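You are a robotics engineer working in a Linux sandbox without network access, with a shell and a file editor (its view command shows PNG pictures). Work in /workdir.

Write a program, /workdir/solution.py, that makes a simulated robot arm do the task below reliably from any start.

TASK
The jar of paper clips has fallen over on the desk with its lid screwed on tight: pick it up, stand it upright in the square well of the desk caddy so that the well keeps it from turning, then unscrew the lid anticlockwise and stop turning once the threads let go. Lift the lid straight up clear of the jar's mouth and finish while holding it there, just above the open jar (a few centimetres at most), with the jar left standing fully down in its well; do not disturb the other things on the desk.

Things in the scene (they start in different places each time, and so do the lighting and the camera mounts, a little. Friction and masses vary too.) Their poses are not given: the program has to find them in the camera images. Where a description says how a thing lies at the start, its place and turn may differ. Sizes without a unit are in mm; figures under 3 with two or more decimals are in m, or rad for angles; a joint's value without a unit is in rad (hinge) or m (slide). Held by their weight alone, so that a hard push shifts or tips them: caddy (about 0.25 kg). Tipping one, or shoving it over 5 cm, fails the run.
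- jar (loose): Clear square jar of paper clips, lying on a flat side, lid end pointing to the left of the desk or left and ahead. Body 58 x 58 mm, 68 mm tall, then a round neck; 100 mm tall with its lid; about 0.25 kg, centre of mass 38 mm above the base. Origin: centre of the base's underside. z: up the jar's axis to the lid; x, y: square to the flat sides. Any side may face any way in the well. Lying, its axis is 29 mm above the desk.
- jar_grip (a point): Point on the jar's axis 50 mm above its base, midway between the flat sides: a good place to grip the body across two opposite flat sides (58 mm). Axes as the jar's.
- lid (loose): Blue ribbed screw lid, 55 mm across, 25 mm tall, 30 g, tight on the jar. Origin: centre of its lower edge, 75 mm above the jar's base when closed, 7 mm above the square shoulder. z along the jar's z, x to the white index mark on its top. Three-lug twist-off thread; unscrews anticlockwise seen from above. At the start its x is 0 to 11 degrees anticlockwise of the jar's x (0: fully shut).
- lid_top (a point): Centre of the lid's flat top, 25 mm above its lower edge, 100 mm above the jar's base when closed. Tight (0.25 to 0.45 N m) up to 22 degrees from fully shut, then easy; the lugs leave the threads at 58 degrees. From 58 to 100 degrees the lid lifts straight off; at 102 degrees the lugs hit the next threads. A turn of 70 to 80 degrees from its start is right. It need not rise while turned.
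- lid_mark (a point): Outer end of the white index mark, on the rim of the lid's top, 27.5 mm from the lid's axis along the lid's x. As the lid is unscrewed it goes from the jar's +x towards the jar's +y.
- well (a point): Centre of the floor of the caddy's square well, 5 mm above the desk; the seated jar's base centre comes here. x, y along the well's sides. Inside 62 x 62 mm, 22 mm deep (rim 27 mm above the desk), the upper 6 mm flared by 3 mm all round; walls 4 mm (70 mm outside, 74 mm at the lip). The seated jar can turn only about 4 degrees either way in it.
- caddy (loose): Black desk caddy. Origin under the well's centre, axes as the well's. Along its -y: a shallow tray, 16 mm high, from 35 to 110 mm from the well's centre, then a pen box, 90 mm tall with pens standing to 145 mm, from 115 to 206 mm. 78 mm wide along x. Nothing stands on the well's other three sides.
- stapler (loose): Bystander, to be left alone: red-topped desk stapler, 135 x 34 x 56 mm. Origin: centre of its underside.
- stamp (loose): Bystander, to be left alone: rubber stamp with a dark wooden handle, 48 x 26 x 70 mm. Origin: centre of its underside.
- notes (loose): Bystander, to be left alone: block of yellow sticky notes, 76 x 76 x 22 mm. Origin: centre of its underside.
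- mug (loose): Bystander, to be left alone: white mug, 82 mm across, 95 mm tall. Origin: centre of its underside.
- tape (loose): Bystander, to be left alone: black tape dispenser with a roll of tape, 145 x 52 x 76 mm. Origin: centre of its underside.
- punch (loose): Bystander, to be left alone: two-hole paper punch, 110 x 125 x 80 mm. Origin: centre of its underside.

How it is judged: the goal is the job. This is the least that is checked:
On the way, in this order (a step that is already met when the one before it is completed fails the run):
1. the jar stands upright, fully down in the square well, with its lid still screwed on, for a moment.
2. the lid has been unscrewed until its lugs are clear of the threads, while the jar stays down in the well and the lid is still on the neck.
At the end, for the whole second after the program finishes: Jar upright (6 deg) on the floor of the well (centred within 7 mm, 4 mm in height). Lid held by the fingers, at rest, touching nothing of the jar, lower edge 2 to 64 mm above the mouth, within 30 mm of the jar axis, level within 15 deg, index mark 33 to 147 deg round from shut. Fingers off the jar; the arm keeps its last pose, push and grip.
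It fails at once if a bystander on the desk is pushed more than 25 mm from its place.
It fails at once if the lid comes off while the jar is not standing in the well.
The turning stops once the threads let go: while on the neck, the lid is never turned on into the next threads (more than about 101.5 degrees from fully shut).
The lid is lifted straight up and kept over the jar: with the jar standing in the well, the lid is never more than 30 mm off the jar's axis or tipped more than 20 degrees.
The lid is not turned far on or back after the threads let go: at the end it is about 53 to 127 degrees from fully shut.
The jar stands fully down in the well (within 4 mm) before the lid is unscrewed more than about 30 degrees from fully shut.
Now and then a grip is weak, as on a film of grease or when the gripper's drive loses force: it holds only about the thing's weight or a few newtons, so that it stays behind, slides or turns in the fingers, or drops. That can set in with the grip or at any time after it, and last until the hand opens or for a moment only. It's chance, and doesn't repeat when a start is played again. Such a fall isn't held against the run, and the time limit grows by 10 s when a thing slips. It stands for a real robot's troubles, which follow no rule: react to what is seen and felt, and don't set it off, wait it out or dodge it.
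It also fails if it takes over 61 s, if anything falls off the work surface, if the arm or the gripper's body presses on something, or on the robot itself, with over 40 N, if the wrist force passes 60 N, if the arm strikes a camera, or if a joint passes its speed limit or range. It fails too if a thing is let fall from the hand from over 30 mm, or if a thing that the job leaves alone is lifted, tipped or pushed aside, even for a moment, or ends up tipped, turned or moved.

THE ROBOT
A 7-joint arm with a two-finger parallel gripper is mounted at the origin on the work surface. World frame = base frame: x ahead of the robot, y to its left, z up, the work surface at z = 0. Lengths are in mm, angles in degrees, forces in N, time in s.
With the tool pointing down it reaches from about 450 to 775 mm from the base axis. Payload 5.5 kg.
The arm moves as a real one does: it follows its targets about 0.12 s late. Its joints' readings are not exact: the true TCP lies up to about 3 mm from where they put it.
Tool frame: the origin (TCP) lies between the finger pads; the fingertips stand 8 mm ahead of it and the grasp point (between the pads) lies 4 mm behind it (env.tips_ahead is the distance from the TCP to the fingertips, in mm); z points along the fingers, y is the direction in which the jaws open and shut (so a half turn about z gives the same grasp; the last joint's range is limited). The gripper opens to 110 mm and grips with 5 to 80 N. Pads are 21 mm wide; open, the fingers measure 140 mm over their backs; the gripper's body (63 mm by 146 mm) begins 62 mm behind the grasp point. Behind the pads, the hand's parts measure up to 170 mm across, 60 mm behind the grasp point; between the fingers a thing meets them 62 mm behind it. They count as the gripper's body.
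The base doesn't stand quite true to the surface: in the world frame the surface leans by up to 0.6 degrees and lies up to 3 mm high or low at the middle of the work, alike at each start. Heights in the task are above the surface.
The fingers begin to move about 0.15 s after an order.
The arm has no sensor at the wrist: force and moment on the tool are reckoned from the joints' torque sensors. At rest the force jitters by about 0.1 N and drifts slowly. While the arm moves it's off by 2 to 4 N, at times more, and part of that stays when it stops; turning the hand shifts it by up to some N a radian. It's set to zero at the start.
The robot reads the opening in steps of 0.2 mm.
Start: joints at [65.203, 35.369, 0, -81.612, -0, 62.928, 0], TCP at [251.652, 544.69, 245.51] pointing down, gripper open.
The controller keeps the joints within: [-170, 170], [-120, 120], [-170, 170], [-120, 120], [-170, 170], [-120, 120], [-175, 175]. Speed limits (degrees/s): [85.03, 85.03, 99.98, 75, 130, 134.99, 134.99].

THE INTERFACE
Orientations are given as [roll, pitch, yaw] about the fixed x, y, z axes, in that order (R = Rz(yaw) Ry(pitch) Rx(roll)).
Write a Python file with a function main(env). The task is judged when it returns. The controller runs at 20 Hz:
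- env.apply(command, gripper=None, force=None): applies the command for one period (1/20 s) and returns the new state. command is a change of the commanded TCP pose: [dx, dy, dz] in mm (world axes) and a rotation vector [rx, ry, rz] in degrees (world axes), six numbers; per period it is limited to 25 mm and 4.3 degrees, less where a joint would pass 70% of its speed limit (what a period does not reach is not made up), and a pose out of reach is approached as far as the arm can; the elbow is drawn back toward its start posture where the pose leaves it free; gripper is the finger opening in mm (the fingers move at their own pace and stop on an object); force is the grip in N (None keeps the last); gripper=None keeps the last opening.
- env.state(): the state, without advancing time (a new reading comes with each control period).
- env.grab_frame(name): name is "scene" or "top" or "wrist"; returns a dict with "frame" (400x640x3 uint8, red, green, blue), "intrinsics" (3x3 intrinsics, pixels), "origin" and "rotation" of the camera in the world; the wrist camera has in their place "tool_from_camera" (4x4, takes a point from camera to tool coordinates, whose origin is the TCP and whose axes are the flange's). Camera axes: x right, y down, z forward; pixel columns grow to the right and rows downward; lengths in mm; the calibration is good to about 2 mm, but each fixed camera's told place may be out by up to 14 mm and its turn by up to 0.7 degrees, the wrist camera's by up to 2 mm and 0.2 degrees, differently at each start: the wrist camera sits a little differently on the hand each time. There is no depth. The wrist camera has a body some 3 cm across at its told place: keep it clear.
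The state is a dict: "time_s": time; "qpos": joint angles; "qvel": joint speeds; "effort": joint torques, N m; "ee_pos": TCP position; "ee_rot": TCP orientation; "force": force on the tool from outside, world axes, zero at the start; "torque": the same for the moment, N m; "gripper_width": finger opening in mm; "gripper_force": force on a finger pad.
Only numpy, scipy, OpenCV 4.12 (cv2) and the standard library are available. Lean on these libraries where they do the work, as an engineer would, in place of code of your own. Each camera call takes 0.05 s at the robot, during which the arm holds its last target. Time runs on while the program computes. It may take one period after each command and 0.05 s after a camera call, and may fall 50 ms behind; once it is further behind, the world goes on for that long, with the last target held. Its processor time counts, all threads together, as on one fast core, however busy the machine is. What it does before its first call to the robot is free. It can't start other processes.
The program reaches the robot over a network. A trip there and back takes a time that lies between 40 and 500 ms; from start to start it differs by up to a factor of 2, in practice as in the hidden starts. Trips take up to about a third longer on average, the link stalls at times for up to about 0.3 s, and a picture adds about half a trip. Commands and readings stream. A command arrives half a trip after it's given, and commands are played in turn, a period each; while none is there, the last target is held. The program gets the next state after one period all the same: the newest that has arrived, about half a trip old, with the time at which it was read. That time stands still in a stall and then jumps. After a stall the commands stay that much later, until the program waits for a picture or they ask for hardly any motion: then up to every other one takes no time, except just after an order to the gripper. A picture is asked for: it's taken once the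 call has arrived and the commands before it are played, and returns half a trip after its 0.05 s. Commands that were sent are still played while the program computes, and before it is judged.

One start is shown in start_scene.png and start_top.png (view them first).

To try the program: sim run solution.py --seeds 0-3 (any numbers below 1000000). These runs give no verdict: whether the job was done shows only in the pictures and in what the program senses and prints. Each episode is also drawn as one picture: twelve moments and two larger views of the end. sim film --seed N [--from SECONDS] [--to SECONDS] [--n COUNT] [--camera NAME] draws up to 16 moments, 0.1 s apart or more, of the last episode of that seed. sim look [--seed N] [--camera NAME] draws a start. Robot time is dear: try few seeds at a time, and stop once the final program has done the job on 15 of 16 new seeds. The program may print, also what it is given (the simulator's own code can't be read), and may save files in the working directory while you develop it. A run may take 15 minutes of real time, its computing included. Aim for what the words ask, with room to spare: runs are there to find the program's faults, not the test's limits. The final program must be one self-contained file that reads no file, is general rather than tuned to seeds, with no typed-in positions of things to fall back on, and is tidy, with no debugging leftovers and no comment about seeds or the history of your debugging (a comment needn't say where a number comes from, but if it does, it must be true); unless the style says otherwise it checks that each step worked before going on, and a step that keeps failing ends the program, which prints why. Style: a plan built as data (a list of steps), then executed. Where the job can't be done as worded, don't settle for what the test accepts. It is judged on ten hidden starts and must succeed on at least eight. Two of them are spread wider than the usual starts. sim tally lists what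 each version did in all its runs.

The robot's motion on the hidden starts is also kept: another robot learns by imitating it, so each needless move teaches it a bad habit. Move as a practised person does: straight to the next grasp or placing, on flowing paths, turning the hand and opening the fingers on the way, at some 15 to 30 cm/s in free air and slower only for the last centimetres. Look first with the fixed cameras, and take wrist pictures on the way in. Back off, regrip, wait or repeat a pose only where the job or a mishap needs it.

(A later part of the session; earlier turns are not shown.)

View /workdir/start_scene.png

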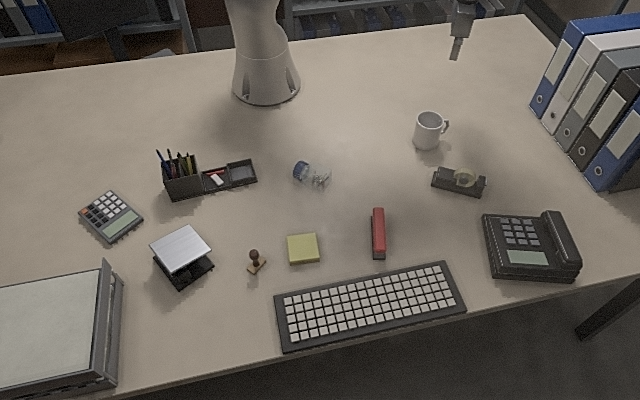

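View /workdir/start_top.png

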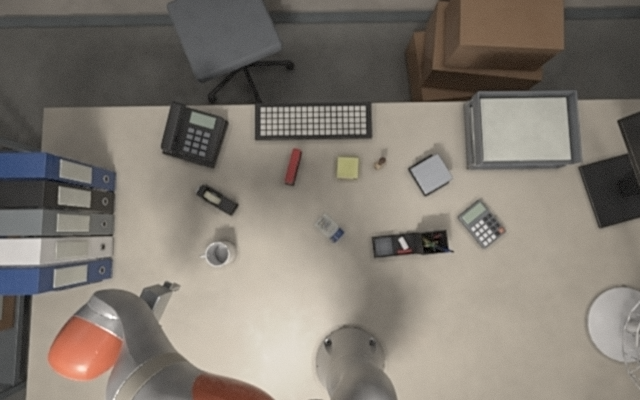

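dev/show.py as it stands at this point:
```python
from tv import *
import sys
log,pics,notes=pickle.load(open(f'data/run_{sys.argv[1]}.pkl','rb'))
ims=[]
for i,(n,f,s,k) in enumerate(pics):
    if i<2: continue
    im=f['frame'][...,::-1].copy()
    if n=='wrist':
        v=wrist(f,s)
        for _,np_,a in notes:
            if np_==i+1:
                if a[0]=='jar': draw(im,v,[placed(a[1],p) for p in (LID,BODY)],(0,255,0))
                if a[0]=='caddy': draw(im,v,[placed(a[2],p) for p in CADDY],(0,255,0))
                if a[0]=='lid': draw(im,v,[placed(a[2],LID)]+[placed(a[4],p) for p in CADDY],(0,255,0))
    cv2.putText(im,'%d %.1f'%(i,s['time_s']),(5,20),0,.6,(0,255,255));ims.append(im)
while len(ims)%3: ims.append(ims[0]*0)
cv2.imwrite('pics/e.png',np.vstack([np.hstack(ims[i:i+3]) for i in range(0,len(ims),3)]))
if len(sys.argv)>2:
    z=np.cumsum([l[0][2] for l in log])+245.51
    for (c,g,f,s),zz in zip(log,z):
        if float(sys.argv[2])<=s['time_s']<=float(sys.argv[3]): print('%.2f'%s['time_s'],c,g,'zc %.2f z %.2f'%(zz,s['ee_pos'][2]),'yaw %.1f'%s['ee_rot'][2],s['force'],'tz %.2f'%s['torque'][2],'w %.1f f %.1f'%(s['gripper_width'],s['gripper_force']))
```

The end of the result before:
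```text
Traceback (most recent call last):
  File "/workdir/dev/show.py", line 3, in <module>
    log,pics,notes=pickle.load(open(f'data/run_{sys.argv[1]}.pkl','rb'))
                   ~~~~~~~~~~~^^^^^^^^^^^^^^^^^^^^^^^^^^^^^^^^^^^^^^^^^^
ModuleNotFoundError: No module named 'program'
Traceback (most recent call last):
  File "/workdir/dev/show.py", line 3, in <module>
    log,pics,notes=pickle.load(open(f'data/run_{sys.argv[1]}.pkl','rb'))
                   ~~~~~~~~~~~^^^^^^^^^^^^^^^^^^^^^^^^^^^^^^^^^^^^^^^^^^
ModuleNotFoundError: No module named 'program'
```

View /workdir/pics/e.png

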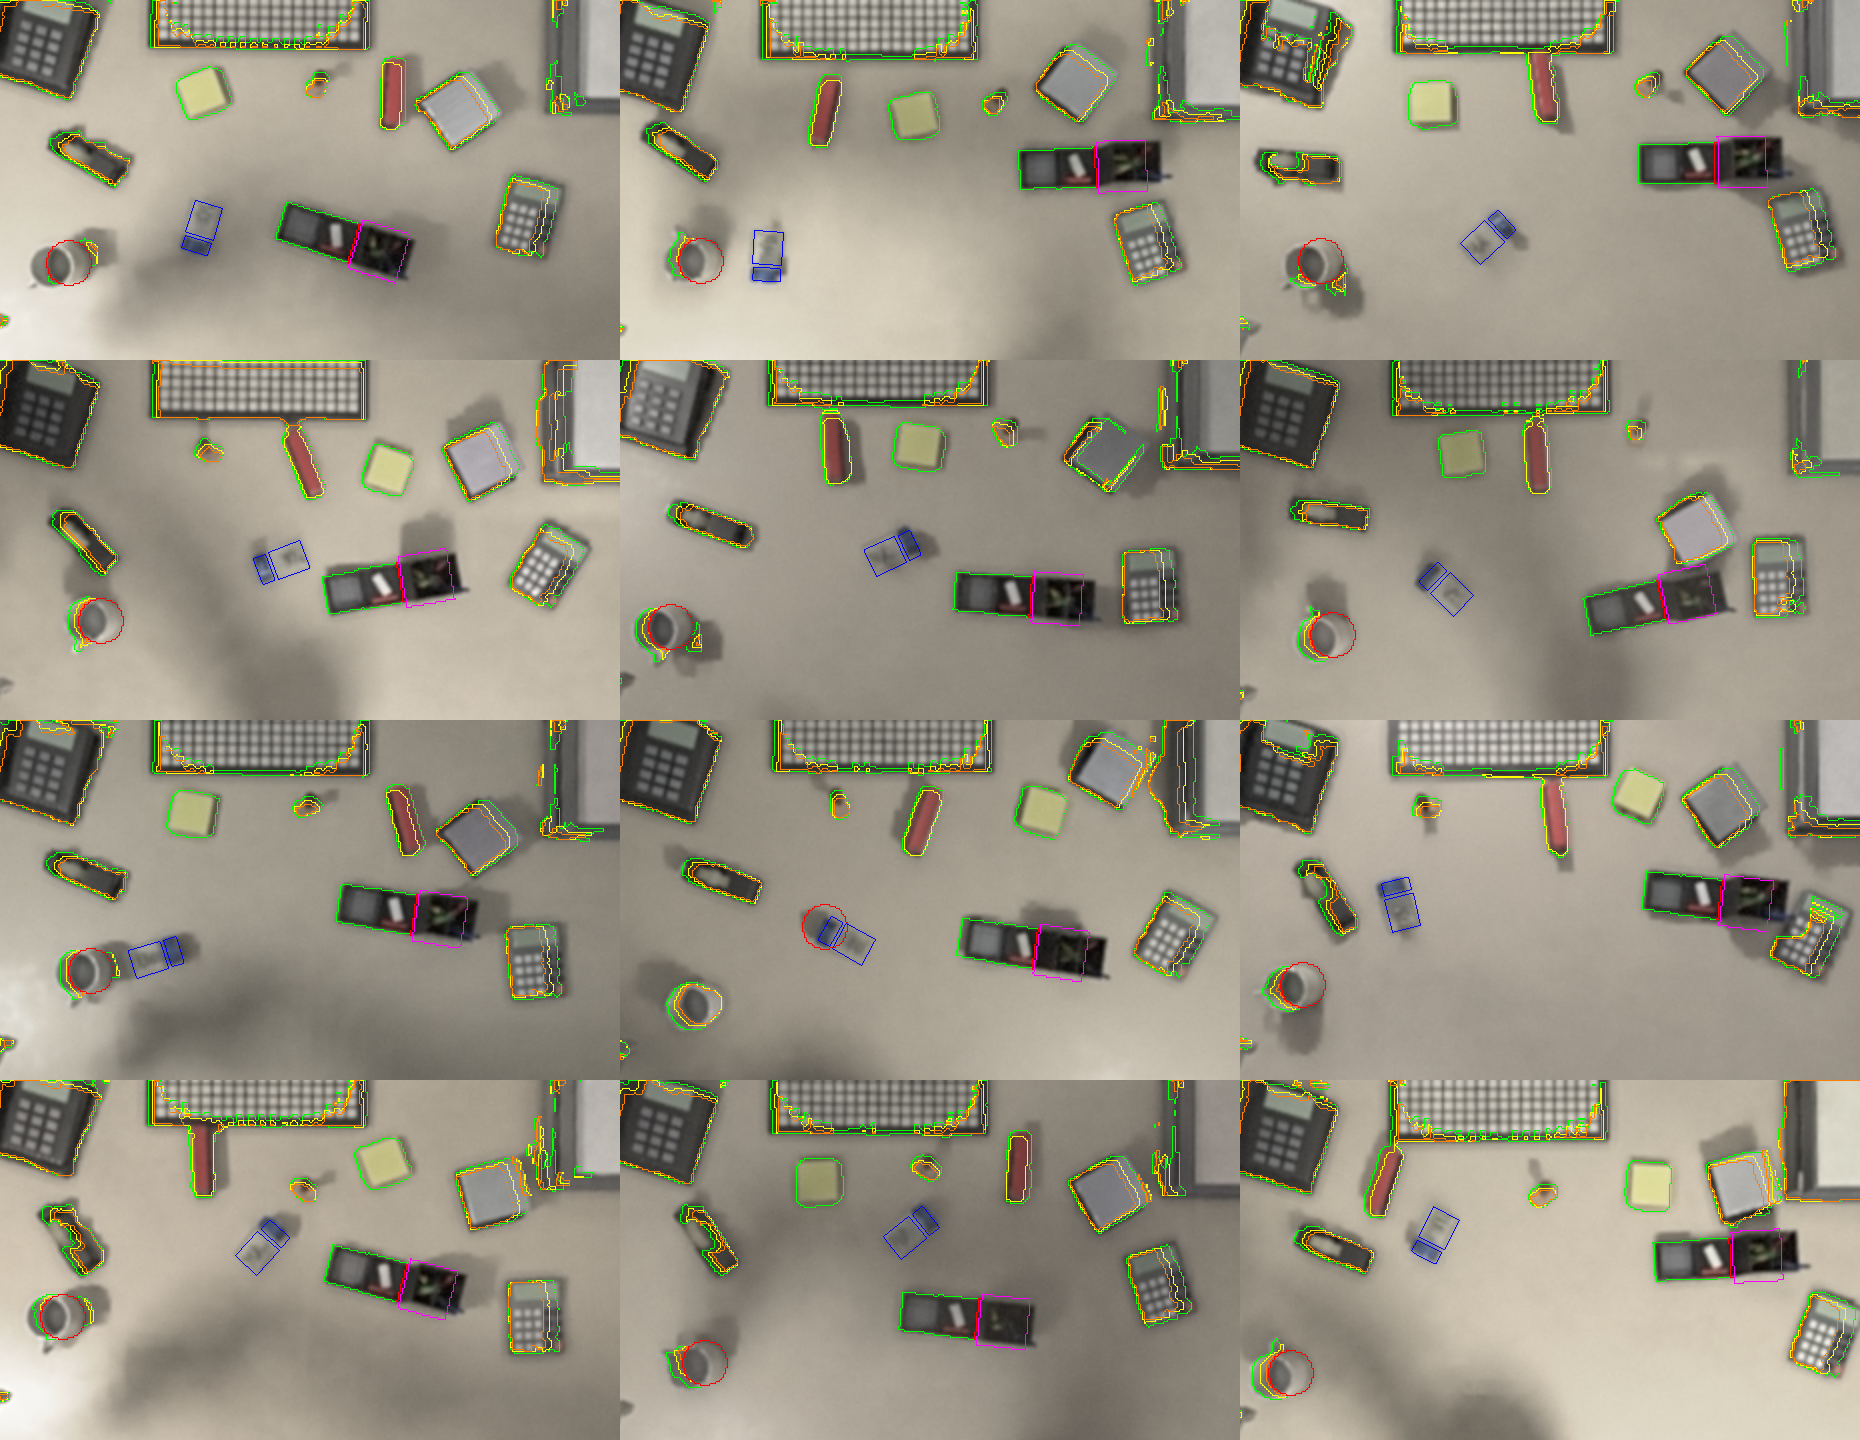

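```bash
cd /workdir; cat >> dev/tv.py <<'E'
import sys,types
sys.modules['program']=types.ModuleType('program');sys.modules['program'].Grip=namedtuple('Grip','base lean')
E
python3 dev/show.py 4ed0 4.2 5.4;python3 dev/show.py 4ed0 8.2 15
```

View /workdir/pics/e.png

```text
4.24 [ -1.    2.6 -10.8   1.7   1.5  -0.3] None zc 71.58 z 98.69 yaw 132.2 [-0.7 -2.8  0.3] tz 0.15 w 82.0 f 0.0
4.29 [ -0.7   1.8 -10.    1.3   1.2  -0.3] None zc 61.61 z 90.43 yaw 131.9 [-1.4 -3.   0. ] tz 0.22 w 82.0 f 0.0
4.34 [-0.5  1.2 -9.   1.   0.8 -0.2] None zc 52.63 z 80.96 yaw 131.6 [-1.5 -3.9 -1. ] tz 0.25 w 82.0 f 0.0
4.39 [-0.3  0.8 -7.7  0.6  0.5 -0.1] None zc 44.91 z 71.07 yaw 131.3 [-1.9 -3.6 -3. ] tz 0.27 w 82.0 f 0.0
4.44 [-0.2  0.5 -6.1  0.3  0.3 -0.1] None zc 38.84 z 61.76 yaw 131.0 [-0.3 -3.1 -2.5] tz 0.15 w 82.0 f 0.0
4.48 [-0.1  0.2 -4.4  0.   0.  -0. ] None zc 34.40 z 54.93 yaw 130.8 [-0.2 -3.  -2. ] tz 0.15 w 82.0 f 0.0
4.53 [-0.   0.1 -3.   0.   0.   0. ] None zc 31.36 z 47.56 yaw 130.7 [-1.1 -4.2 -4.6] tz 0.23 w 82.0 f 0.0
4.59 [-0.   0.  -1.9  0.   0.   0. ] None zc 29.42 z 40.43 yaw 130.6 [-0.2 -4.1 -2.9] tz 0.18 w 82.0 f 0.0
4.63 [-0.   0.  -1.1  0.   0.   0. ] None zc 28.36 z 36.52 yaw 130.6 [-0.5 -1.1 -3. ] tz 0.08 w 82.0 f 0.0
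4.69 [-0.   0.  -0.4  0.   0.   0. ] None zc 27.96 z 32.59 yaw 130.6 [-1.3 -2.6 -3.4] tz 0.20 w 82.0 f 0.0
4.74 [0. 0. 0. 0. 0. 0.] 0.0 zc 27.96 z 30.37 yaw 130.6 [-1.5 -2.  -2.7] tz 0.18 w 82.0 f 0.0
4.78 [0. 0. 0. 0. 0. 0.] None zc 27.96 z 29.23 yaw 130.6 [-1.6 -2.5 -2.5] tz 0.21 w 82.0 f 0.0
4.83 [0. 0. 0. 0. 0. 0.] None zc 27.96 z 28.48 yaw 130.6 [-1.6 -1.3 -1.5] tz 0.15 w 82.0 f 0.0
4.89 [0. 0. 0. 0. 0. 0.] None zc 27.96 z 28.13 yaw 130.6 [-1.5 -1.4 -1.4] tz 0.18 w 82.0 f 0.0
4.94 [0. 0. 0. 0. 0. 0.] None zc 27.96 z 28.03 yaw 130.6 [-1.6 -1.7 -1.5] tz 0.18 w 72.8 f 0.0
4.98 [0. 0. 0. 0. 0. 0.] None zc 27.96 z 27.99 yaw 130.6 [-0.7 -1.6 -1.8] tz 0.72 w 59.0 f 3.8
5.03 [0. 0. 0. 0. 0. 0.] None zc 27.96 z 27.98 yaw 130.6 [-1.8 -1.8 -1.1] tz 0.22 w 58.1 f 24.9
5.08 [0. 0. 0. 0. 0. 0.] None zc 27.96 z 27.98 yaw 130.6 [-1.7 -2.  -0.8] tz 0.18 w 58.1 f 24.9
5.13 [0. 0. 0. 0. 0. 0.] None zc 27.96 z 27.98 yaw 130.6 [-1.6 -2.  -0.8] tz 0.19 w 58.1 f 24.9
5.19 [ 0.1 -0.2  2.  -0.  -0.  -0. ] None zc 29.95 z 27.99 yaw 130.6 [-1.5 -1.9 -0.7] tz 0.17 w 58.1 f 25.0
5.23 [ 0.4 -0.6  3.9  0.   0.   0. ] None zc 33.86 z 28.01 yaw 130.6 [-1.7 -1.3 -2.7] tz 0.14 w 58.1 f 24.9
5.28 [ 0.8 -1.3  5.6 -0.2 -0.2 -0.2] None zc 39.44 z 28.52 yaw 130.6 [-1.5 -1.5 -6.3] tz 0.16 w 58.1 f 24.9
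5.34 [ 1.4 -2.2  6.8 -0.6 -0.5 -0.5] None zc 46.29 z 30.77 yaw 130.6 [-1.5 -1.9 -7.5] tz 0.18 w 58.1 f 24.9
5.39 [ 2.  -3.2  8.1 -0.9 -0.8 -0.8] None zc 54.39 z 34.42 yaw 130.5 [-1.  -2.5 -7.4] tz 0.18 w 58.1 f 24.9
8.22 [ 0.   0.  -1.7  0.   0.   0. ] None zc 73.85 z 81.30 yaw 90.2 [-1.7 -3.  -4. ] tz -0.08 w 57.8 f 25.0
8.28 [ 0.   0.  -1.7  0.   0.   0. ] None zc 72.18 z 79.51 yaw 90.2 [-1.7 -2.5 -3.2] tz -0.07 w 57.8 f 25.0
8.32 [ 0.   0.  -1.6  0.   0.   0. ] None zc 70.59 z 78.04 yaw 90.2 [-1.7 -3.4 -2.7] tz -0.08 w 57.8 f 25.0
8.38 [ 0.   0.  -1.5  0.   0.   0. ] None zc 69.12 z 76.00 yaw 90.2 [-1.2 -2.9 -3.3] tz -0.05 w 57.8 f 25.0
8.42 [ 0.   0.  -1.3  0.   0.   0. ] None zc 67.80 z 74.55 yaw 90.2 [-1.6 -3.6 -3.5] tz -0.07 w 57.8 f 25.0
8.47 [ 0.   0.  -1.2  0.   0.   0. ] None zc 66.64 z 72.86 yaw 90.2 [-2.2 -2.9 -3.2] tz -0.08 w 57.8 f 25.0
8.52 [ 0.  0. -1.  0.  0.  0.] None zc 65.65 z 71.24 yaw 90.2 [-1.9 -2.3 -4.1] tz -0.09 w 57.8 f 25.0
8.57 [ 0.   0.  -0.8  0.   0.   0. ] None zc 64.82 z 69.74 yaw 90.2 [-1.5 -1.9 -4.1] tz -0.06 w 57.8 f 25.0
8.62 [ 0.   0.  -0.7  0.   0.   0. ] None zc 64.12 z 68.37 yaw 90.2 [-1.6 -1.7 -4. ] tz -0.07 w 57.8 f 25.0
8.67 [ 0.   0.  -0.6  0.   0.   0. ] None zc 63.50 z 67.14 yaw 90.2 [-1.5 -1.7 -3.6] tz -0.06 w 57.8 f 25.0
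8.72 [ 0.   0.  -0.6  0.   0.   0. ] None zc 62.94 z 65.94 yaw 90.2 [-1.7 -1.6 -3.1] tz -0.06 w 57.8 f 25.0
8.78 [ 0.   0.  -0.5  0.   0.   0. ] None zc 62.42 z 65.06 yaw 90.2 [-1.9 -1.2 -3.5] tz -0.08 w 57.8 f 25.0
8.82 [ 0.   0.  -0.5  0.   0.   0. ] None zc 61.92 z 64.39 yaw 90.2 [-1.6 -1.7 -3.4] tz -0.08 w 57.8 f 25.0
8.88 [ 0.   0.  -0.5  0.   0.   0. ] None zc 61.42 z 63.60 yaw 90.2 [-2.  -1.8 -3.1] tz -0.07 w 57.8 f 25.0
8.93 [ 0.   0.  -0.5  0.   0.   0. ] None zc 60.92 z 63.02 yaw 90.2 [-2.  -1.7 -3.3] tz -0.07 w 57.8 f 25.0
8.97 [ 0.   0.  -0.5  0.   0.   0. ] None zc 60.42 z 62.56 yaw 90.2 [-1.5 -1.5 -3.2] tz -0.06 w 57.8 f 25.0
9.03 [ 0.   0.  -0.5  0.   0.   0. ] None zc 59.92 z 61.95 yaw 90.2 [-1.5 -1.5 -3.1] tz -0.06 w 57.8 f 25.0
9.06 [ 0.   0.  -0.5  0.   0.   0. ] None zc 59.42 z 61.61 yaw 90.2 [-1.7 -1.3 -3.1] tz -0.07 w 57.8 f 25.0
9.12 [ 0.   0.  -0.5  0.   0.   0. ] None zc 58.92 z 60.94 yaw 90.2 [-1.6 -1.8 -2.7] tz -0.06 w 57.8 f 25.0
9.18 [ 0.   0.  -0.5  0.   0.   0. ] None zc 58.42 z 60.55 yaw 90.2 [-2.8 -1.8  6.6] tz -0.16 w 57.8 f 25.0
9.22 [0. 0. 0. 0. 0. 0.] None zc 58.42 z 60.38 yaw 90.2 [-4.1 -1.7 13.8] tz -0.26 w 57.8 f 25.0
9.26 [0. 0. 0. 0. 0. 0.] None zc 58.42 z 60.26 yaw 90.2 [-5.5  0.4 21.3] tz -0.35 w 57.8 f 25.0
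9.32 [0. 0. 0. 0. 0. 0.] None zc 58.42 z 60.14 yaw 90.2 [-8.   6.8 34.1] tz -0.87 w 57.8 f 25.0
9.38 [0. 0. 0. 0. 0. 0.] None zc 58.42 z 60.07 yaw 90.1 [-8.2  8.2 39.9] tz -1.06 w 57.8 f 25.0
9.43 [0. 0. 0. 0. 0. 0.] 76.0 zc 58.42 z 60.06 yaw 90.1 [-7.9  7.6 40.9] tz -1.11 w 57.8 f 25.0
9.47 [0. 0. 0. 0. 0. 0.] None zc 58.42 z 60.05 yaw 90.1 [-8.7  8.4 41.3] tz -1.14 w 57.8 f 25.0
9.52 [0. 0. 0. 0. 0. 0.] None zc 58.42 z 60.04 yaw 90.1 [-8.9  8.6 41.6] tz -1.15 w 57.8 f 25.0
9.57 [0. 0. 0. 0. 0. 0.] None zc 58.42 z 60.04 yaw 90.1 [-8.9  8.7 41.9] tz -1.16 w 57.8 f 25.0
9.62 [0. 0. 0. 0. 0. 0.] None zc 58.42 z 60.04 yaw 90.1 [-8.9  8.6 42. ] tz -1.16 w 57.8 f 25.0
9.67 [0. 0. 0. 0. 0. 0.] None zc 58.42 z 59.34 yaw 90.2 [-0.8 -2.2 -0.5] tz -0.00 w 62.7 f 0.0
9.72 [-0.   0.   0.4  0.5  0.  -0. ] None zc 58.80 z 58.56 yaw 90.2 [-2.3 -2.3  0.1] tz -0.09 w 72.1 f 0.0
9.77 [-0.   0.1  0.8  1.   0.   0. ] None zc 59.58 z 58.45 yaw 90.2 [-2.1 -2.5  0.6] tz -0.09 w 74.3 f 0.0
9.82 [-0.   0.1  1.1  1.5  0.  -0. ] None zc 60.72 z 58.42 yaw 90.2 [-2.1 -2.4  0.1] tz -0.07 w 75.5 f 0.0
9.87 [-0.   0.2  1.5  2.   0.   0. ] None zc 62.21 z 58.36 yaw 90.3 [-2.3 -2.  -0.5] tz -0.07 w 75.7 f 0.0
9.92 [-0.   0.2  1.8  2.4  0.   0. ] None zc 64.03 z 58.57 yaw 90.3 [-2.4 -2.1 -0.5] tz -0.09 w 76.0 f 0.0
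9.97 [-0.   0.2  2.1  2.9  0.  -0. ] None zc 66.15 z 59.08 yaw 90.3 [-2.2 -2.3 -0.2] tz -0.08 w 76.0 f 0.0
10.02 [-0.   0.3  2.4  3.3  0.   0. ] None zc 68.58 z 59.93 yaw 90.3 [-1.3 -1.  -0.3] tz -0.06 w 76.0 f 0.0
10.07 [-0.   0.2  2.3  3.1  0.  -0. ] None zc 70.92 z 61.09 yaw 90.3 [-2.  -1.2 -2.7] tz -0.06 w 76.0 f 0.0
10.12 [-0.   0.2  2.2  3.   0.  -0. ] None zc 73.16 z 62.54 yaw 90.3 [-1.9 -2.3 -1.5] tz -0.06 w 76.0 f 0.0
10.18 [-0.   0.2  2.2  2.9  0.  -0. ] None zc 75.31 z 64.58 yaw 90.3 [-1.2 -2.7 -1.3] tz -0.05 w 76.0 f 0.0
10.22 [-0.   0.2  2.1  2.8  0.   0. ] None zc 77.41 z 66.31 yaw 90.3 [-1.8 -3.2 -2.1] tz -0.06 w 76.0 f 0.0
10.28 [-0.   0.2  2.1  2.8  0.  -0. ] None zc 79.48 z 68.97 yaw 90.3 [-1.4 -3.2 -1.2] tz -0.05 w 76.0 f 0.0
10.32 [-0.   0.2  2.   2.7  0.   0. ] None zc 81.52 z 71.24 yaw 90.2 [-2.3 -2.3 -1.5] tz -0.02 w 76.0 f 0.0
10.38 [-0.   0.2  2.   2.7  0.  -0. ] None zc 83.57 z 73.47 yaw 90.2 [-1.8 -2.7 -2.3] tz -0.02 w 76.0 f 0.0
10.42 [-0.   0.2  2.1  2.8  0.  -0. ] None zc 85.63 z 75.30 yaw 90.2 [-3.3 -2.2 -1.5] tz 0.00 w 76.0 f 0.0
10.47 [-0.   0.2  2.1  2.8  0.   0. ] None zc 87.73 z 77.45 yaw 90.2 [-3.2 -3.2 -0.8] tz 0.00 w 76.0 f 0.0
10.53 [-0.   0.2  2.   2.7  0.  -0. ] None zc 89.75 z 79.91 yaw 90.2 [-1.4 -2.2 -1.4] tz 0.00 w 76.0 f 0.0
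10.57 [-0.   0.2  1.7  2.3  0.  -0. ] None zc 91.49 z 81.66 yaw 90.2 [-2.2 -2.5 -1.9] tz 0.01 w 76.0 f 0.0
10.62 [-0.   0.2  1.4  1.9  0.   0. ] None zc 92.93 z 83.75 yaw 90.2 [-1.5 -3.3 -1.6] tz -0.01 w 76.0 f 0.0
10.67 [-0.   0.1  1.1  1.5  0.  -0. ] None zc 94.08 z 85.86 yaw 90.2 [-1.2 -4.  -1.9] tz 0.00 w 76.0 f 0.0
10.71 [-0.   0.1  0.8  1.1  0.  -0. ] None zc 94.92 z 87.60 yaw 90.2 [-1.3 -4.3 -1.8] tz -0.00 w 76.0 f 0.0
10.78 [-0.   0.1  0.5  0.7  0.  -0. ] None zc 95.46 z 90.20 yaw 90.2 [-1.7 -3.9 -1. ] tz 0.03 w 76.0 f 0.0
10.82 [-0.   0.   0.2  0.3  0.   0. ] None zc 95.67 z 91.60 yaw 90.2 [-1.9 -3.7 -1.1] tz 0.05 w 76.0 f 0.0
10.88 [0. 0. 0. 0. 0. 0.] 0.0 zc 95.67 z 93.22 yaw 90.2 [-1.3 -4.3 -0.9] tz 0.01 w 76.0 f 0.0
10.93 [0. 0. 0. 0. 0. 0.] None zc 95.67 z 94.26 yaw 90.2 [-2.2 -3.3 -0.7] tz 0.06 w 76.0 f 0.0
10.97 [0. 0. 0. 0. 0. 0.] None zc 95.67 z 94.97 yaw 90.2 [-1.6 -3.2 -2.3] tz 0.06 w 76.0 f 0.0
11.03 [0. 0. 0. 0. 0. 0.] None zc 95.67 z 95.36 yaw 90.2 [-1.1 -3.8 -2.2] tz 0.02 w 76.0 f 0.0
11.07 [0. 0. 0. 0. 0. 0.] None zc 95.67 z 95.52 yaw 90.2 [-1.4 -3.5 -2.3] tz 0.03 w 76.0 f 0.0
11.08 [0. 0. 0. 0. 0. 0.] None zc 95.67 z 95.56 yaw 90.2 [-1.  -3.2 -2.3] tz 0.02 w 76.0 f 0.0
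11.17 [0. 0. 0. 0. 0. 0.] None zc 95.67 z 95.64 yaw 90.2 [-1.  -3.2 -2.3] tz 0.04 w 56.1 f 0.8
11.22 [0. 0. 0. 0. 0. 0.] None zc 95.67 z 95.67 yaw 90.2 [-1.5 -3.4 -2. ] tz 0.03 w 54.7 f 50.0
11.28 [0. 0. 0. 0. 0. 0.] None zc 95.67 z 95.68 yaw 90.2 [-1.5 -3.3 -2.2] tz 0.03 w 54.7 f 50.0
11.32 [0. 0. 0. 0. 0. 0.] None zc 95.67 z 95.67 yaw 90.2 [-1.4 -3.4 -2.5] tz 0.03 w 54.7 f 50.0
11.57 [-0. -0. -0.  0. -0.  0.] None zc 95.64 z 95.68 yaw 90.2 [-1.6 -3.1 -2.3] tz 0.03 w 54.7 f 50.0
11.62 [ 0.   0.  -0.1  0.   0.   0. ] None zc 95.57 z 95.67 yaw 90.2 [-1.5 -3.1 -2.5] tz 0.05 w 54.7 f 50.0
11.67 [ 0.   0.  -0.1  0.   0.   0. ] None zc 95.46 z 95.66 yaw 90.2 [-1.4 -3.2 -2.4] tz 0.03 w 54.7 f 50.0
11.72 [ 0.   0.  -0.1  0.   0.   0. ] None zc 95.32 z 95.62 yaw 90.2 [-1.5 -3.3 -1.8] tz 0.05 w 54.7 f 50.0
11.77 [ 0.   0.  -0.2  0.   0.   0. ] None zc 95.14 z 95.57 yaw 90.2 [-1.5 -3.4 -1.5] tz 0.04 w 54.7 f 50.0
11.82 [ 0.   0.  -0.2  0.   0.   0. ] None zc 94.92 z 95.50 yaw 90.2 [-1.7 -3.3 -0.5] tz 0.05 w 54.7 f 50.0
11.88 [ 0.   0.  -0.2  0.   0.   0. ] None zc 94.67 z 95.37 yaw 90.2 [-2.1 -3.1  1.8] tz 0.05 w 54.7 f 50.0
11.93 [ 0.   0.  -0.2  0.   0.   0. ] None zc 94.42 z 95.26 yaw 90.2 [-2.5 -2.5  4.4] tz 0.03 w 54.7 f 50.0
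11.97 [ 0.   0.  -0.2  0.   0.   0. ] None zc 94.17 z 95.16 yaw 90.2 [-3.2 -2.5  7.6] tz 0.03 w 54.7 f 50.0
12.01 [ 0.   0.  -0.2  0.   0.   0. ] None zc 93.92 z 95.05 yaw 90.2 [-4.1 -2.1 10.6] tz 0.03 w 54.7 f 50.0
12.07 [ 0.   0.  -0.2  0.   0.   0. ] None zc 93.67 z 94.89 yaw 90.2 [-5.4 -1.9 15.8] tz 0.04 w 54.7 f 50.0
12.12 [ 0.  -0.   0.   0.   0.   0.6] None zc 93.67 z 94.79 yaw 90.2 [-6.7 -1.2 20.1] tz 0.01 w 54.7 f 50.0
12.18 [ 0.   0.   0.   0.  -0.   1.1] None zc 93.67 z 94.67 yaw 90.3 [-7.3 -0.9 24.6] tz -0.01 w 54.7 f 50.0
12.22 [ 0.   0.   0.   0.  -0.   1.7] None zc 93.67 z 94.63 yaw 90.4 [-8.2 -0.9 25.3] tz 0.02 w 54.7 f 50.0
12.27 [ 0.   0.   0.   0.  -0.   2.3] None zc 93.67 z 94.60 yaw 91.0 [-6.5 -1.5 25.8] tz -0.07 w 54.7 f 50.0
12.32 [ 0.   0.   0.  -0.  -0.   2.9] None zc 93.67 z 94.60 yaw 92.2 [-4.1 -2.2 24.2] tz -0.11 w 54.7 f 50.0
12.37 [0.  0.  0.  0.  0.  3.4] None zc 93.67 z 94.61 yaw 93.6 [-4.4 -2.9 24.6] tz -0.07 w 54.7 f 50.0
12.43 [ 0.  0.  0. -0. -0.  4.] None zc 93.67 z 94.63 yaw 96.1 [-2.9 -3.8 24.4] tz -0.12 w 54.7 f 50.0
12.47 [ 0.  0.  0.  0. -0.  4.] None zc 93.67 z 94.63 yaw 98.9 [-3.3 -2.9 23. ] tz -0.05 w 54.7 f 50.0
12.52 [0. 0. 0. 0. 0. 4.] None zc 93.67 z 94.63 yaw 101.7 [-2.6 -2.  23.6] tz -0.07 w 54.7 f 50.0
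12.57 [ 0.  0.  0. -0.  0.  4.] None zc 93.67 z 94.64 yaw 105.9 [-0.4 -1.3 23.8] tz -0.17 w 54.7 f 50.0
12.61 [ 0.  0.  0.  0. -0.  4.] None zc 93.67 z 94.63 yaw 108.5 [-1.3 -3.1 22.9] tz -0.10 w 54.7 f 50.0
12.68 [ 0.  0.  0. -0. -0.  4.] None zc 93.67 z 94.64 yaw 113.8 [-2.1 -3.9 24.1] tz -0.08 w 54.7 f 50.0
12.72 [0. 0. 0. 0. 0. 4.] None zc 93.67 z 94.63 yaw 117.7 [-2.1 -3.8 24.5] tz -0.10 w 54.7 f 50.0
12.76 [0. 0. 0. 0. 0. 4.] None zc 93.67 z 94.64 yaw 120.4 [-2.1 -2.9 24.9] tz -0.08 w 54.7 f 50.0
12.82 [ 0.  0.  0. -0.  0.  4.] None zc 93.67 z 94.64 yaw 125.7 [-1.8 -2.1 25. ] tz -0.11 w 54.7 f 50.0
12.87 [ 0.  0.  0.  0. -0.  4.] None zc 93.67 z 94.64 yaw 129.0 [-1.9 -2.1 24.7] tz -0.11 w 54.7 f 50.0
12.92 [ 0.  0.  0. -0.  0.  4.] None zc 93.67 z 94.65 yaw 133.0 [-0.5 -3.4 23.7] tz -0.09 w 54.7 f 50.0
12.97 [ 0.  0.  0. -0. -0.  4.] None zc 93.67 z 94.65 yaw 137.7 [-1.  -3.3 23.6] tz -0.09 w 54.7 f 50.0
12.99 [0. 0. 0. 0. 0. 4.] None zc 93.67 z 94.65 yaw 139.0 [-2.2 -2.2 24.4] tz -0.10 w 54.7 f 50.0
13.07 [ 0.  0.  0.  0. -0.  4.] None zc 93.67 z 94.66 yaw 145.7 [-1.5 -3.5 24.6] tz -0.07 w 54.7 f 50.0
13.11 [0.  0.  0.  0.  0.  3.7] None zc 93.67 z 94.66 yaw 148.4 [-1.5 -3.7 25.2] tz -0.07 w 54.7 f 50.0
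13.18 [ 0.   0.   0.  -0.  -0.   3.2] None zc 93.67 z 94.66 yaw 153.7 [-0.4 -2.8 24.8] tz -0.10 w 54.7 f 50.0
13.22 [0.  0.  0.  0.  0.  2.6] None zc 93.67 z 94.67 yaw 156.9 [ 0.4 -3.4 24.8] tz -0.10 w 54.7 f 50.0
13.28 [0. 0. 0. 0. 0. 2.] None zc 93.67 z 94.68 yaw 161.2 [-0.9 -3.6 24.5] tz -0.04 w 54.7 f 50.0
13.32 [ 0.   0.   0.  -0.  -0.   1.5] None zc 93.67 z 94.68 yaw 163.8 [-0.6 -2.7 24.6] tz -0.05 w 54.7 f 50.0
13.37 [0.  0.  0.  0.  0.  0.9] None zc 93.67 z 94.68 yaw 166.6 [ 0.5 -2.5 23.8] tz -0.08 w 54.7 f 50.0
13.43 [ 0.   0.   0.  -0.  -0.   0.3] None zc 93.67 z 94.68 yaw 169.0 [-1.7 -3.  25.7] tz -0.05 w 54.7 f 50.0
13.47 [0. 0. 0. 0. 0. 0.] None zc 93.67 z 94.67 yaw 170.6 [-1.8 -3.  25.8] tz -0.05 w 54.7 f 50.0
13.52 [0. 0. 0. 0. 0. 0.] None zc 93.67 z 94.66 yaw 171.4 [-0.8 -1.6 25.3] tz -0.07 w 54.7 f 50.0
13.69 [0.  0.  0.5 0.  0.  0. ] None zc 94.17 z 94.67 yaw 172.4 [-0.5 -2.  24.5] tz -0.01 w 54.7 f 50.0
13.75 [0. 0. 1. 0. 0. 0.] None zc 95.17 z 94.68 yaw 172.4 [-0.5 -2.  23.6] tz -0.00 w 54.7 f 50.0
13.79 [0.  0.  1.5 0.  0.  0. ] None zc 96.67 z 94.76 yaw 172.5 [ 0.9 -2.2 18.5] tz 0.01 w 54.7 f 50.0
13.85 [0. 0. 2. 0. 0. 0.] None zc 98.67 z 95.10 yaw 172.5 [ 2.9 -3.   5.1] tz 0.05 w 54.7 f 50.0
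13.89 [0.  0.  2.5 0.  0.  0. ] None zc 101.17 z 95.55 yaw 172.5 [ 0.3 -1.5 -2.5] tz 0.06 w 54.7 f 50.0
13.94 [0. 0. 3. 0. 0. 0.] None zc 104.17 z 96.62 yaw 172.5 [ 0.1 -1.1 -2.7] tz 0.04 w 54.7 f 50.0
13.99 [0.  0.  3.5 0.  0.  0. ] None zc 107.67 z 98.39 yaw 172.5 [ 0.5 -1.6 -2.7] tz 0.04 w 54.7 f 50.0
14.04 [0.  0.  3.5 0.  0.  0. ] None zc 111.17 z 100.72 yaw 172.5 [-0.1 -1.7 -3. ] tz 0.06 w 54.7 f 50.0
14.09 [0.  0.  3.5 0.  0.  0. ] None zc 114.67 z 103.57 yaw 172.5 [-0.3 -1.5 -3.7] tz 0.06 w 54.7 f 50.0
14.15 [0.  0.  3.5 0.  0.  0. ] None zc 118.17 z 107.35 yaw 172.5 [-0.6 -1.3 -2.5] tz 0.08 w 54.7 f 50.0
14.20 [0.  0.  3.5 0.  0.  0. ] None zc 121.67 z 110.75 yaw 172.5 [ 0.8 -1.7 -2.2] tz 0.06 w 54.7 f 50.0
14.25 [0.  0.  3.5 0.  0.  0. ] None zc 125.17 z 114.22 yaw 172.5 [-0.  -2.  -2.9] tz 0.08 w 54.7 f 50.0
14.30 [0. 0. 3. 0. 0. 0.] None zc 128.17 z 117.71 yaw 172.5 [ 0.1 -2.4 -3.1] tz 0.08 w 54.7 f 50.0
14.34 [0.  0.  2.5 0.  0.  0. ] None zc 130.67 z 120.61 yaw 172.5 [ 0.6 -2.  -2.3] tz 0.08 w 54.7 f 50.0
14.38 [0. 0. 2. 0. 0. 0.] None zc 132.67 z 123.44 yaw 172.5 [ 0.6 -3.4 -2.2] tz 0.12 w 54.7 f 50.0
14.44 [0.  0.  1.5 0.  0.  0. ] None zc 134.17 z 127.02 yaw 172.5 [ 0.1 -3.1 -2.4] tz 0.12 w 54.7 f 50.0
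14.49 [0. 0. 1. 0. 0. 0.] None zc 135.17 z 129.63 yaw 172.5 [-0.6 -1.3 -2.5] tz 0.06 w 54.7 f 50.0
14.55 [0.  0.  0.5 0.  0.  0. ] None zc 135.67 z 132.07 yaw 172.5 [-1.4 -1.7 -2.3] tz 0.08 w 54.7 f 50.0
14.59 [0. 0. 0. 0. 0. 0.] None zc 135.67 z 133.40 yaw 172.5 [-1.8 -1.7 -1.9] tz 0.10 w 54.7 f 50.0
14.64 [0. 0. 0. 0. 0. 0.] None zc 135.67 z 134.54 yaw 172.5 [-2.3 -2.3 -3. ] tz 0.12 w 54.7 f 50.0
14.69 [0. 0. 0. 0. 0. 0.] None zc 135.67 z 135.20 yaw 172.5 [-1.7 -1.3 -3. ] tz 0.07 w 54.7 f 50.0
14.74 [0. 0. 0. 0. 0. 0.] None zc 135.67 z 135.48 yaw 172.5 [-2.  -1.3 -3. ] tz 0.07 w 54.7 f 50.0
```

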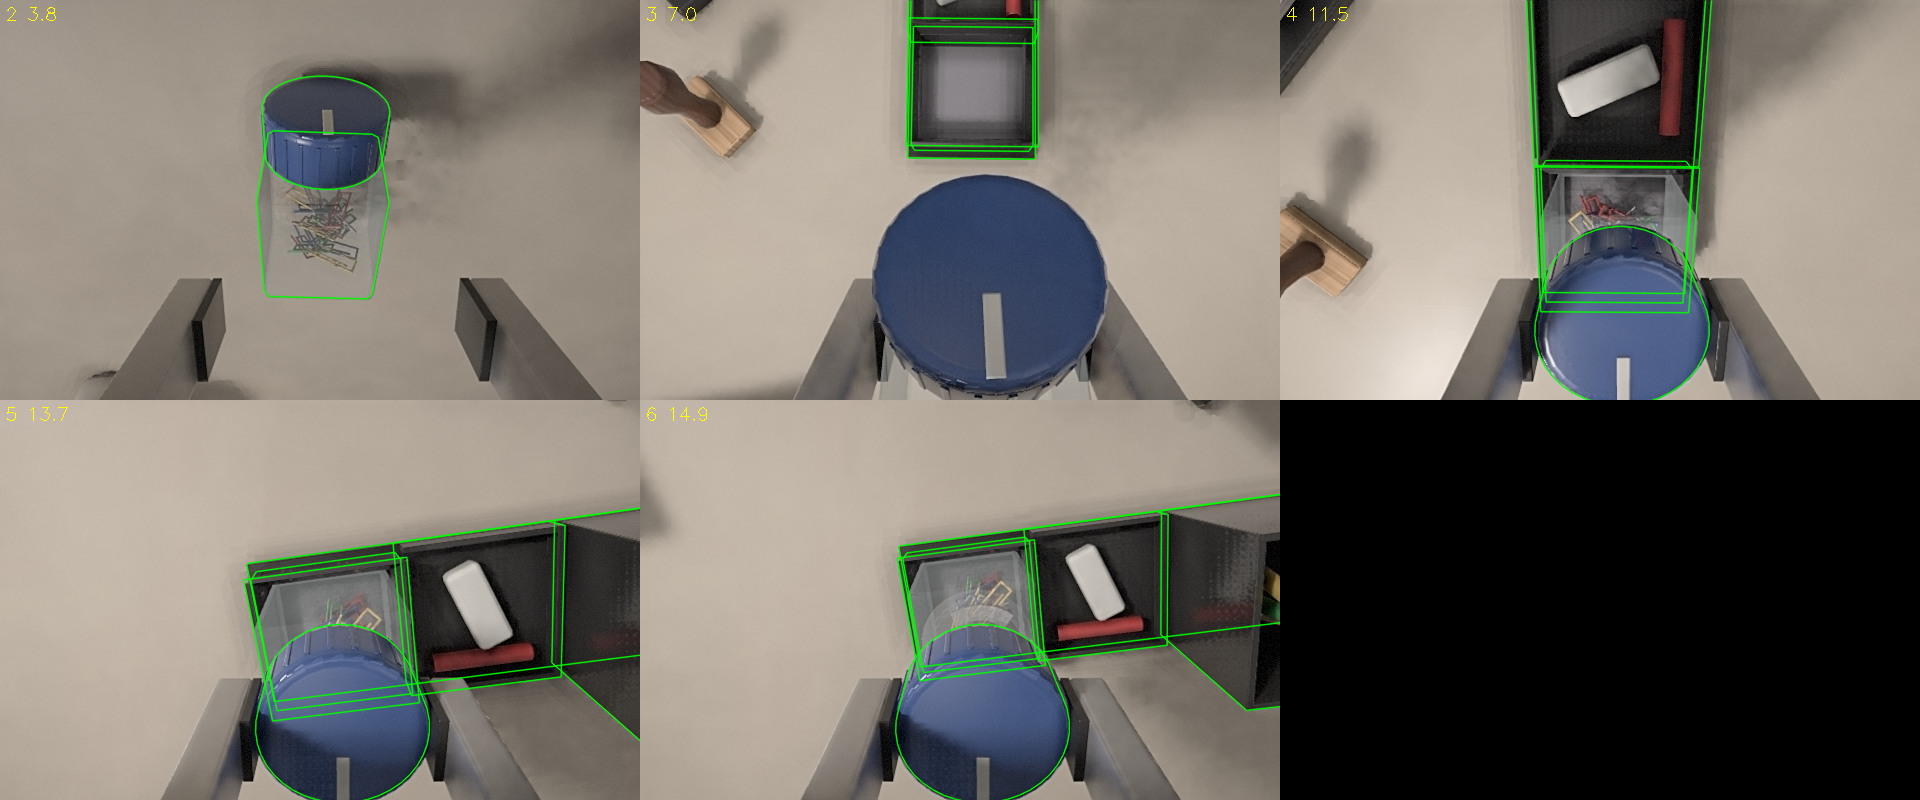

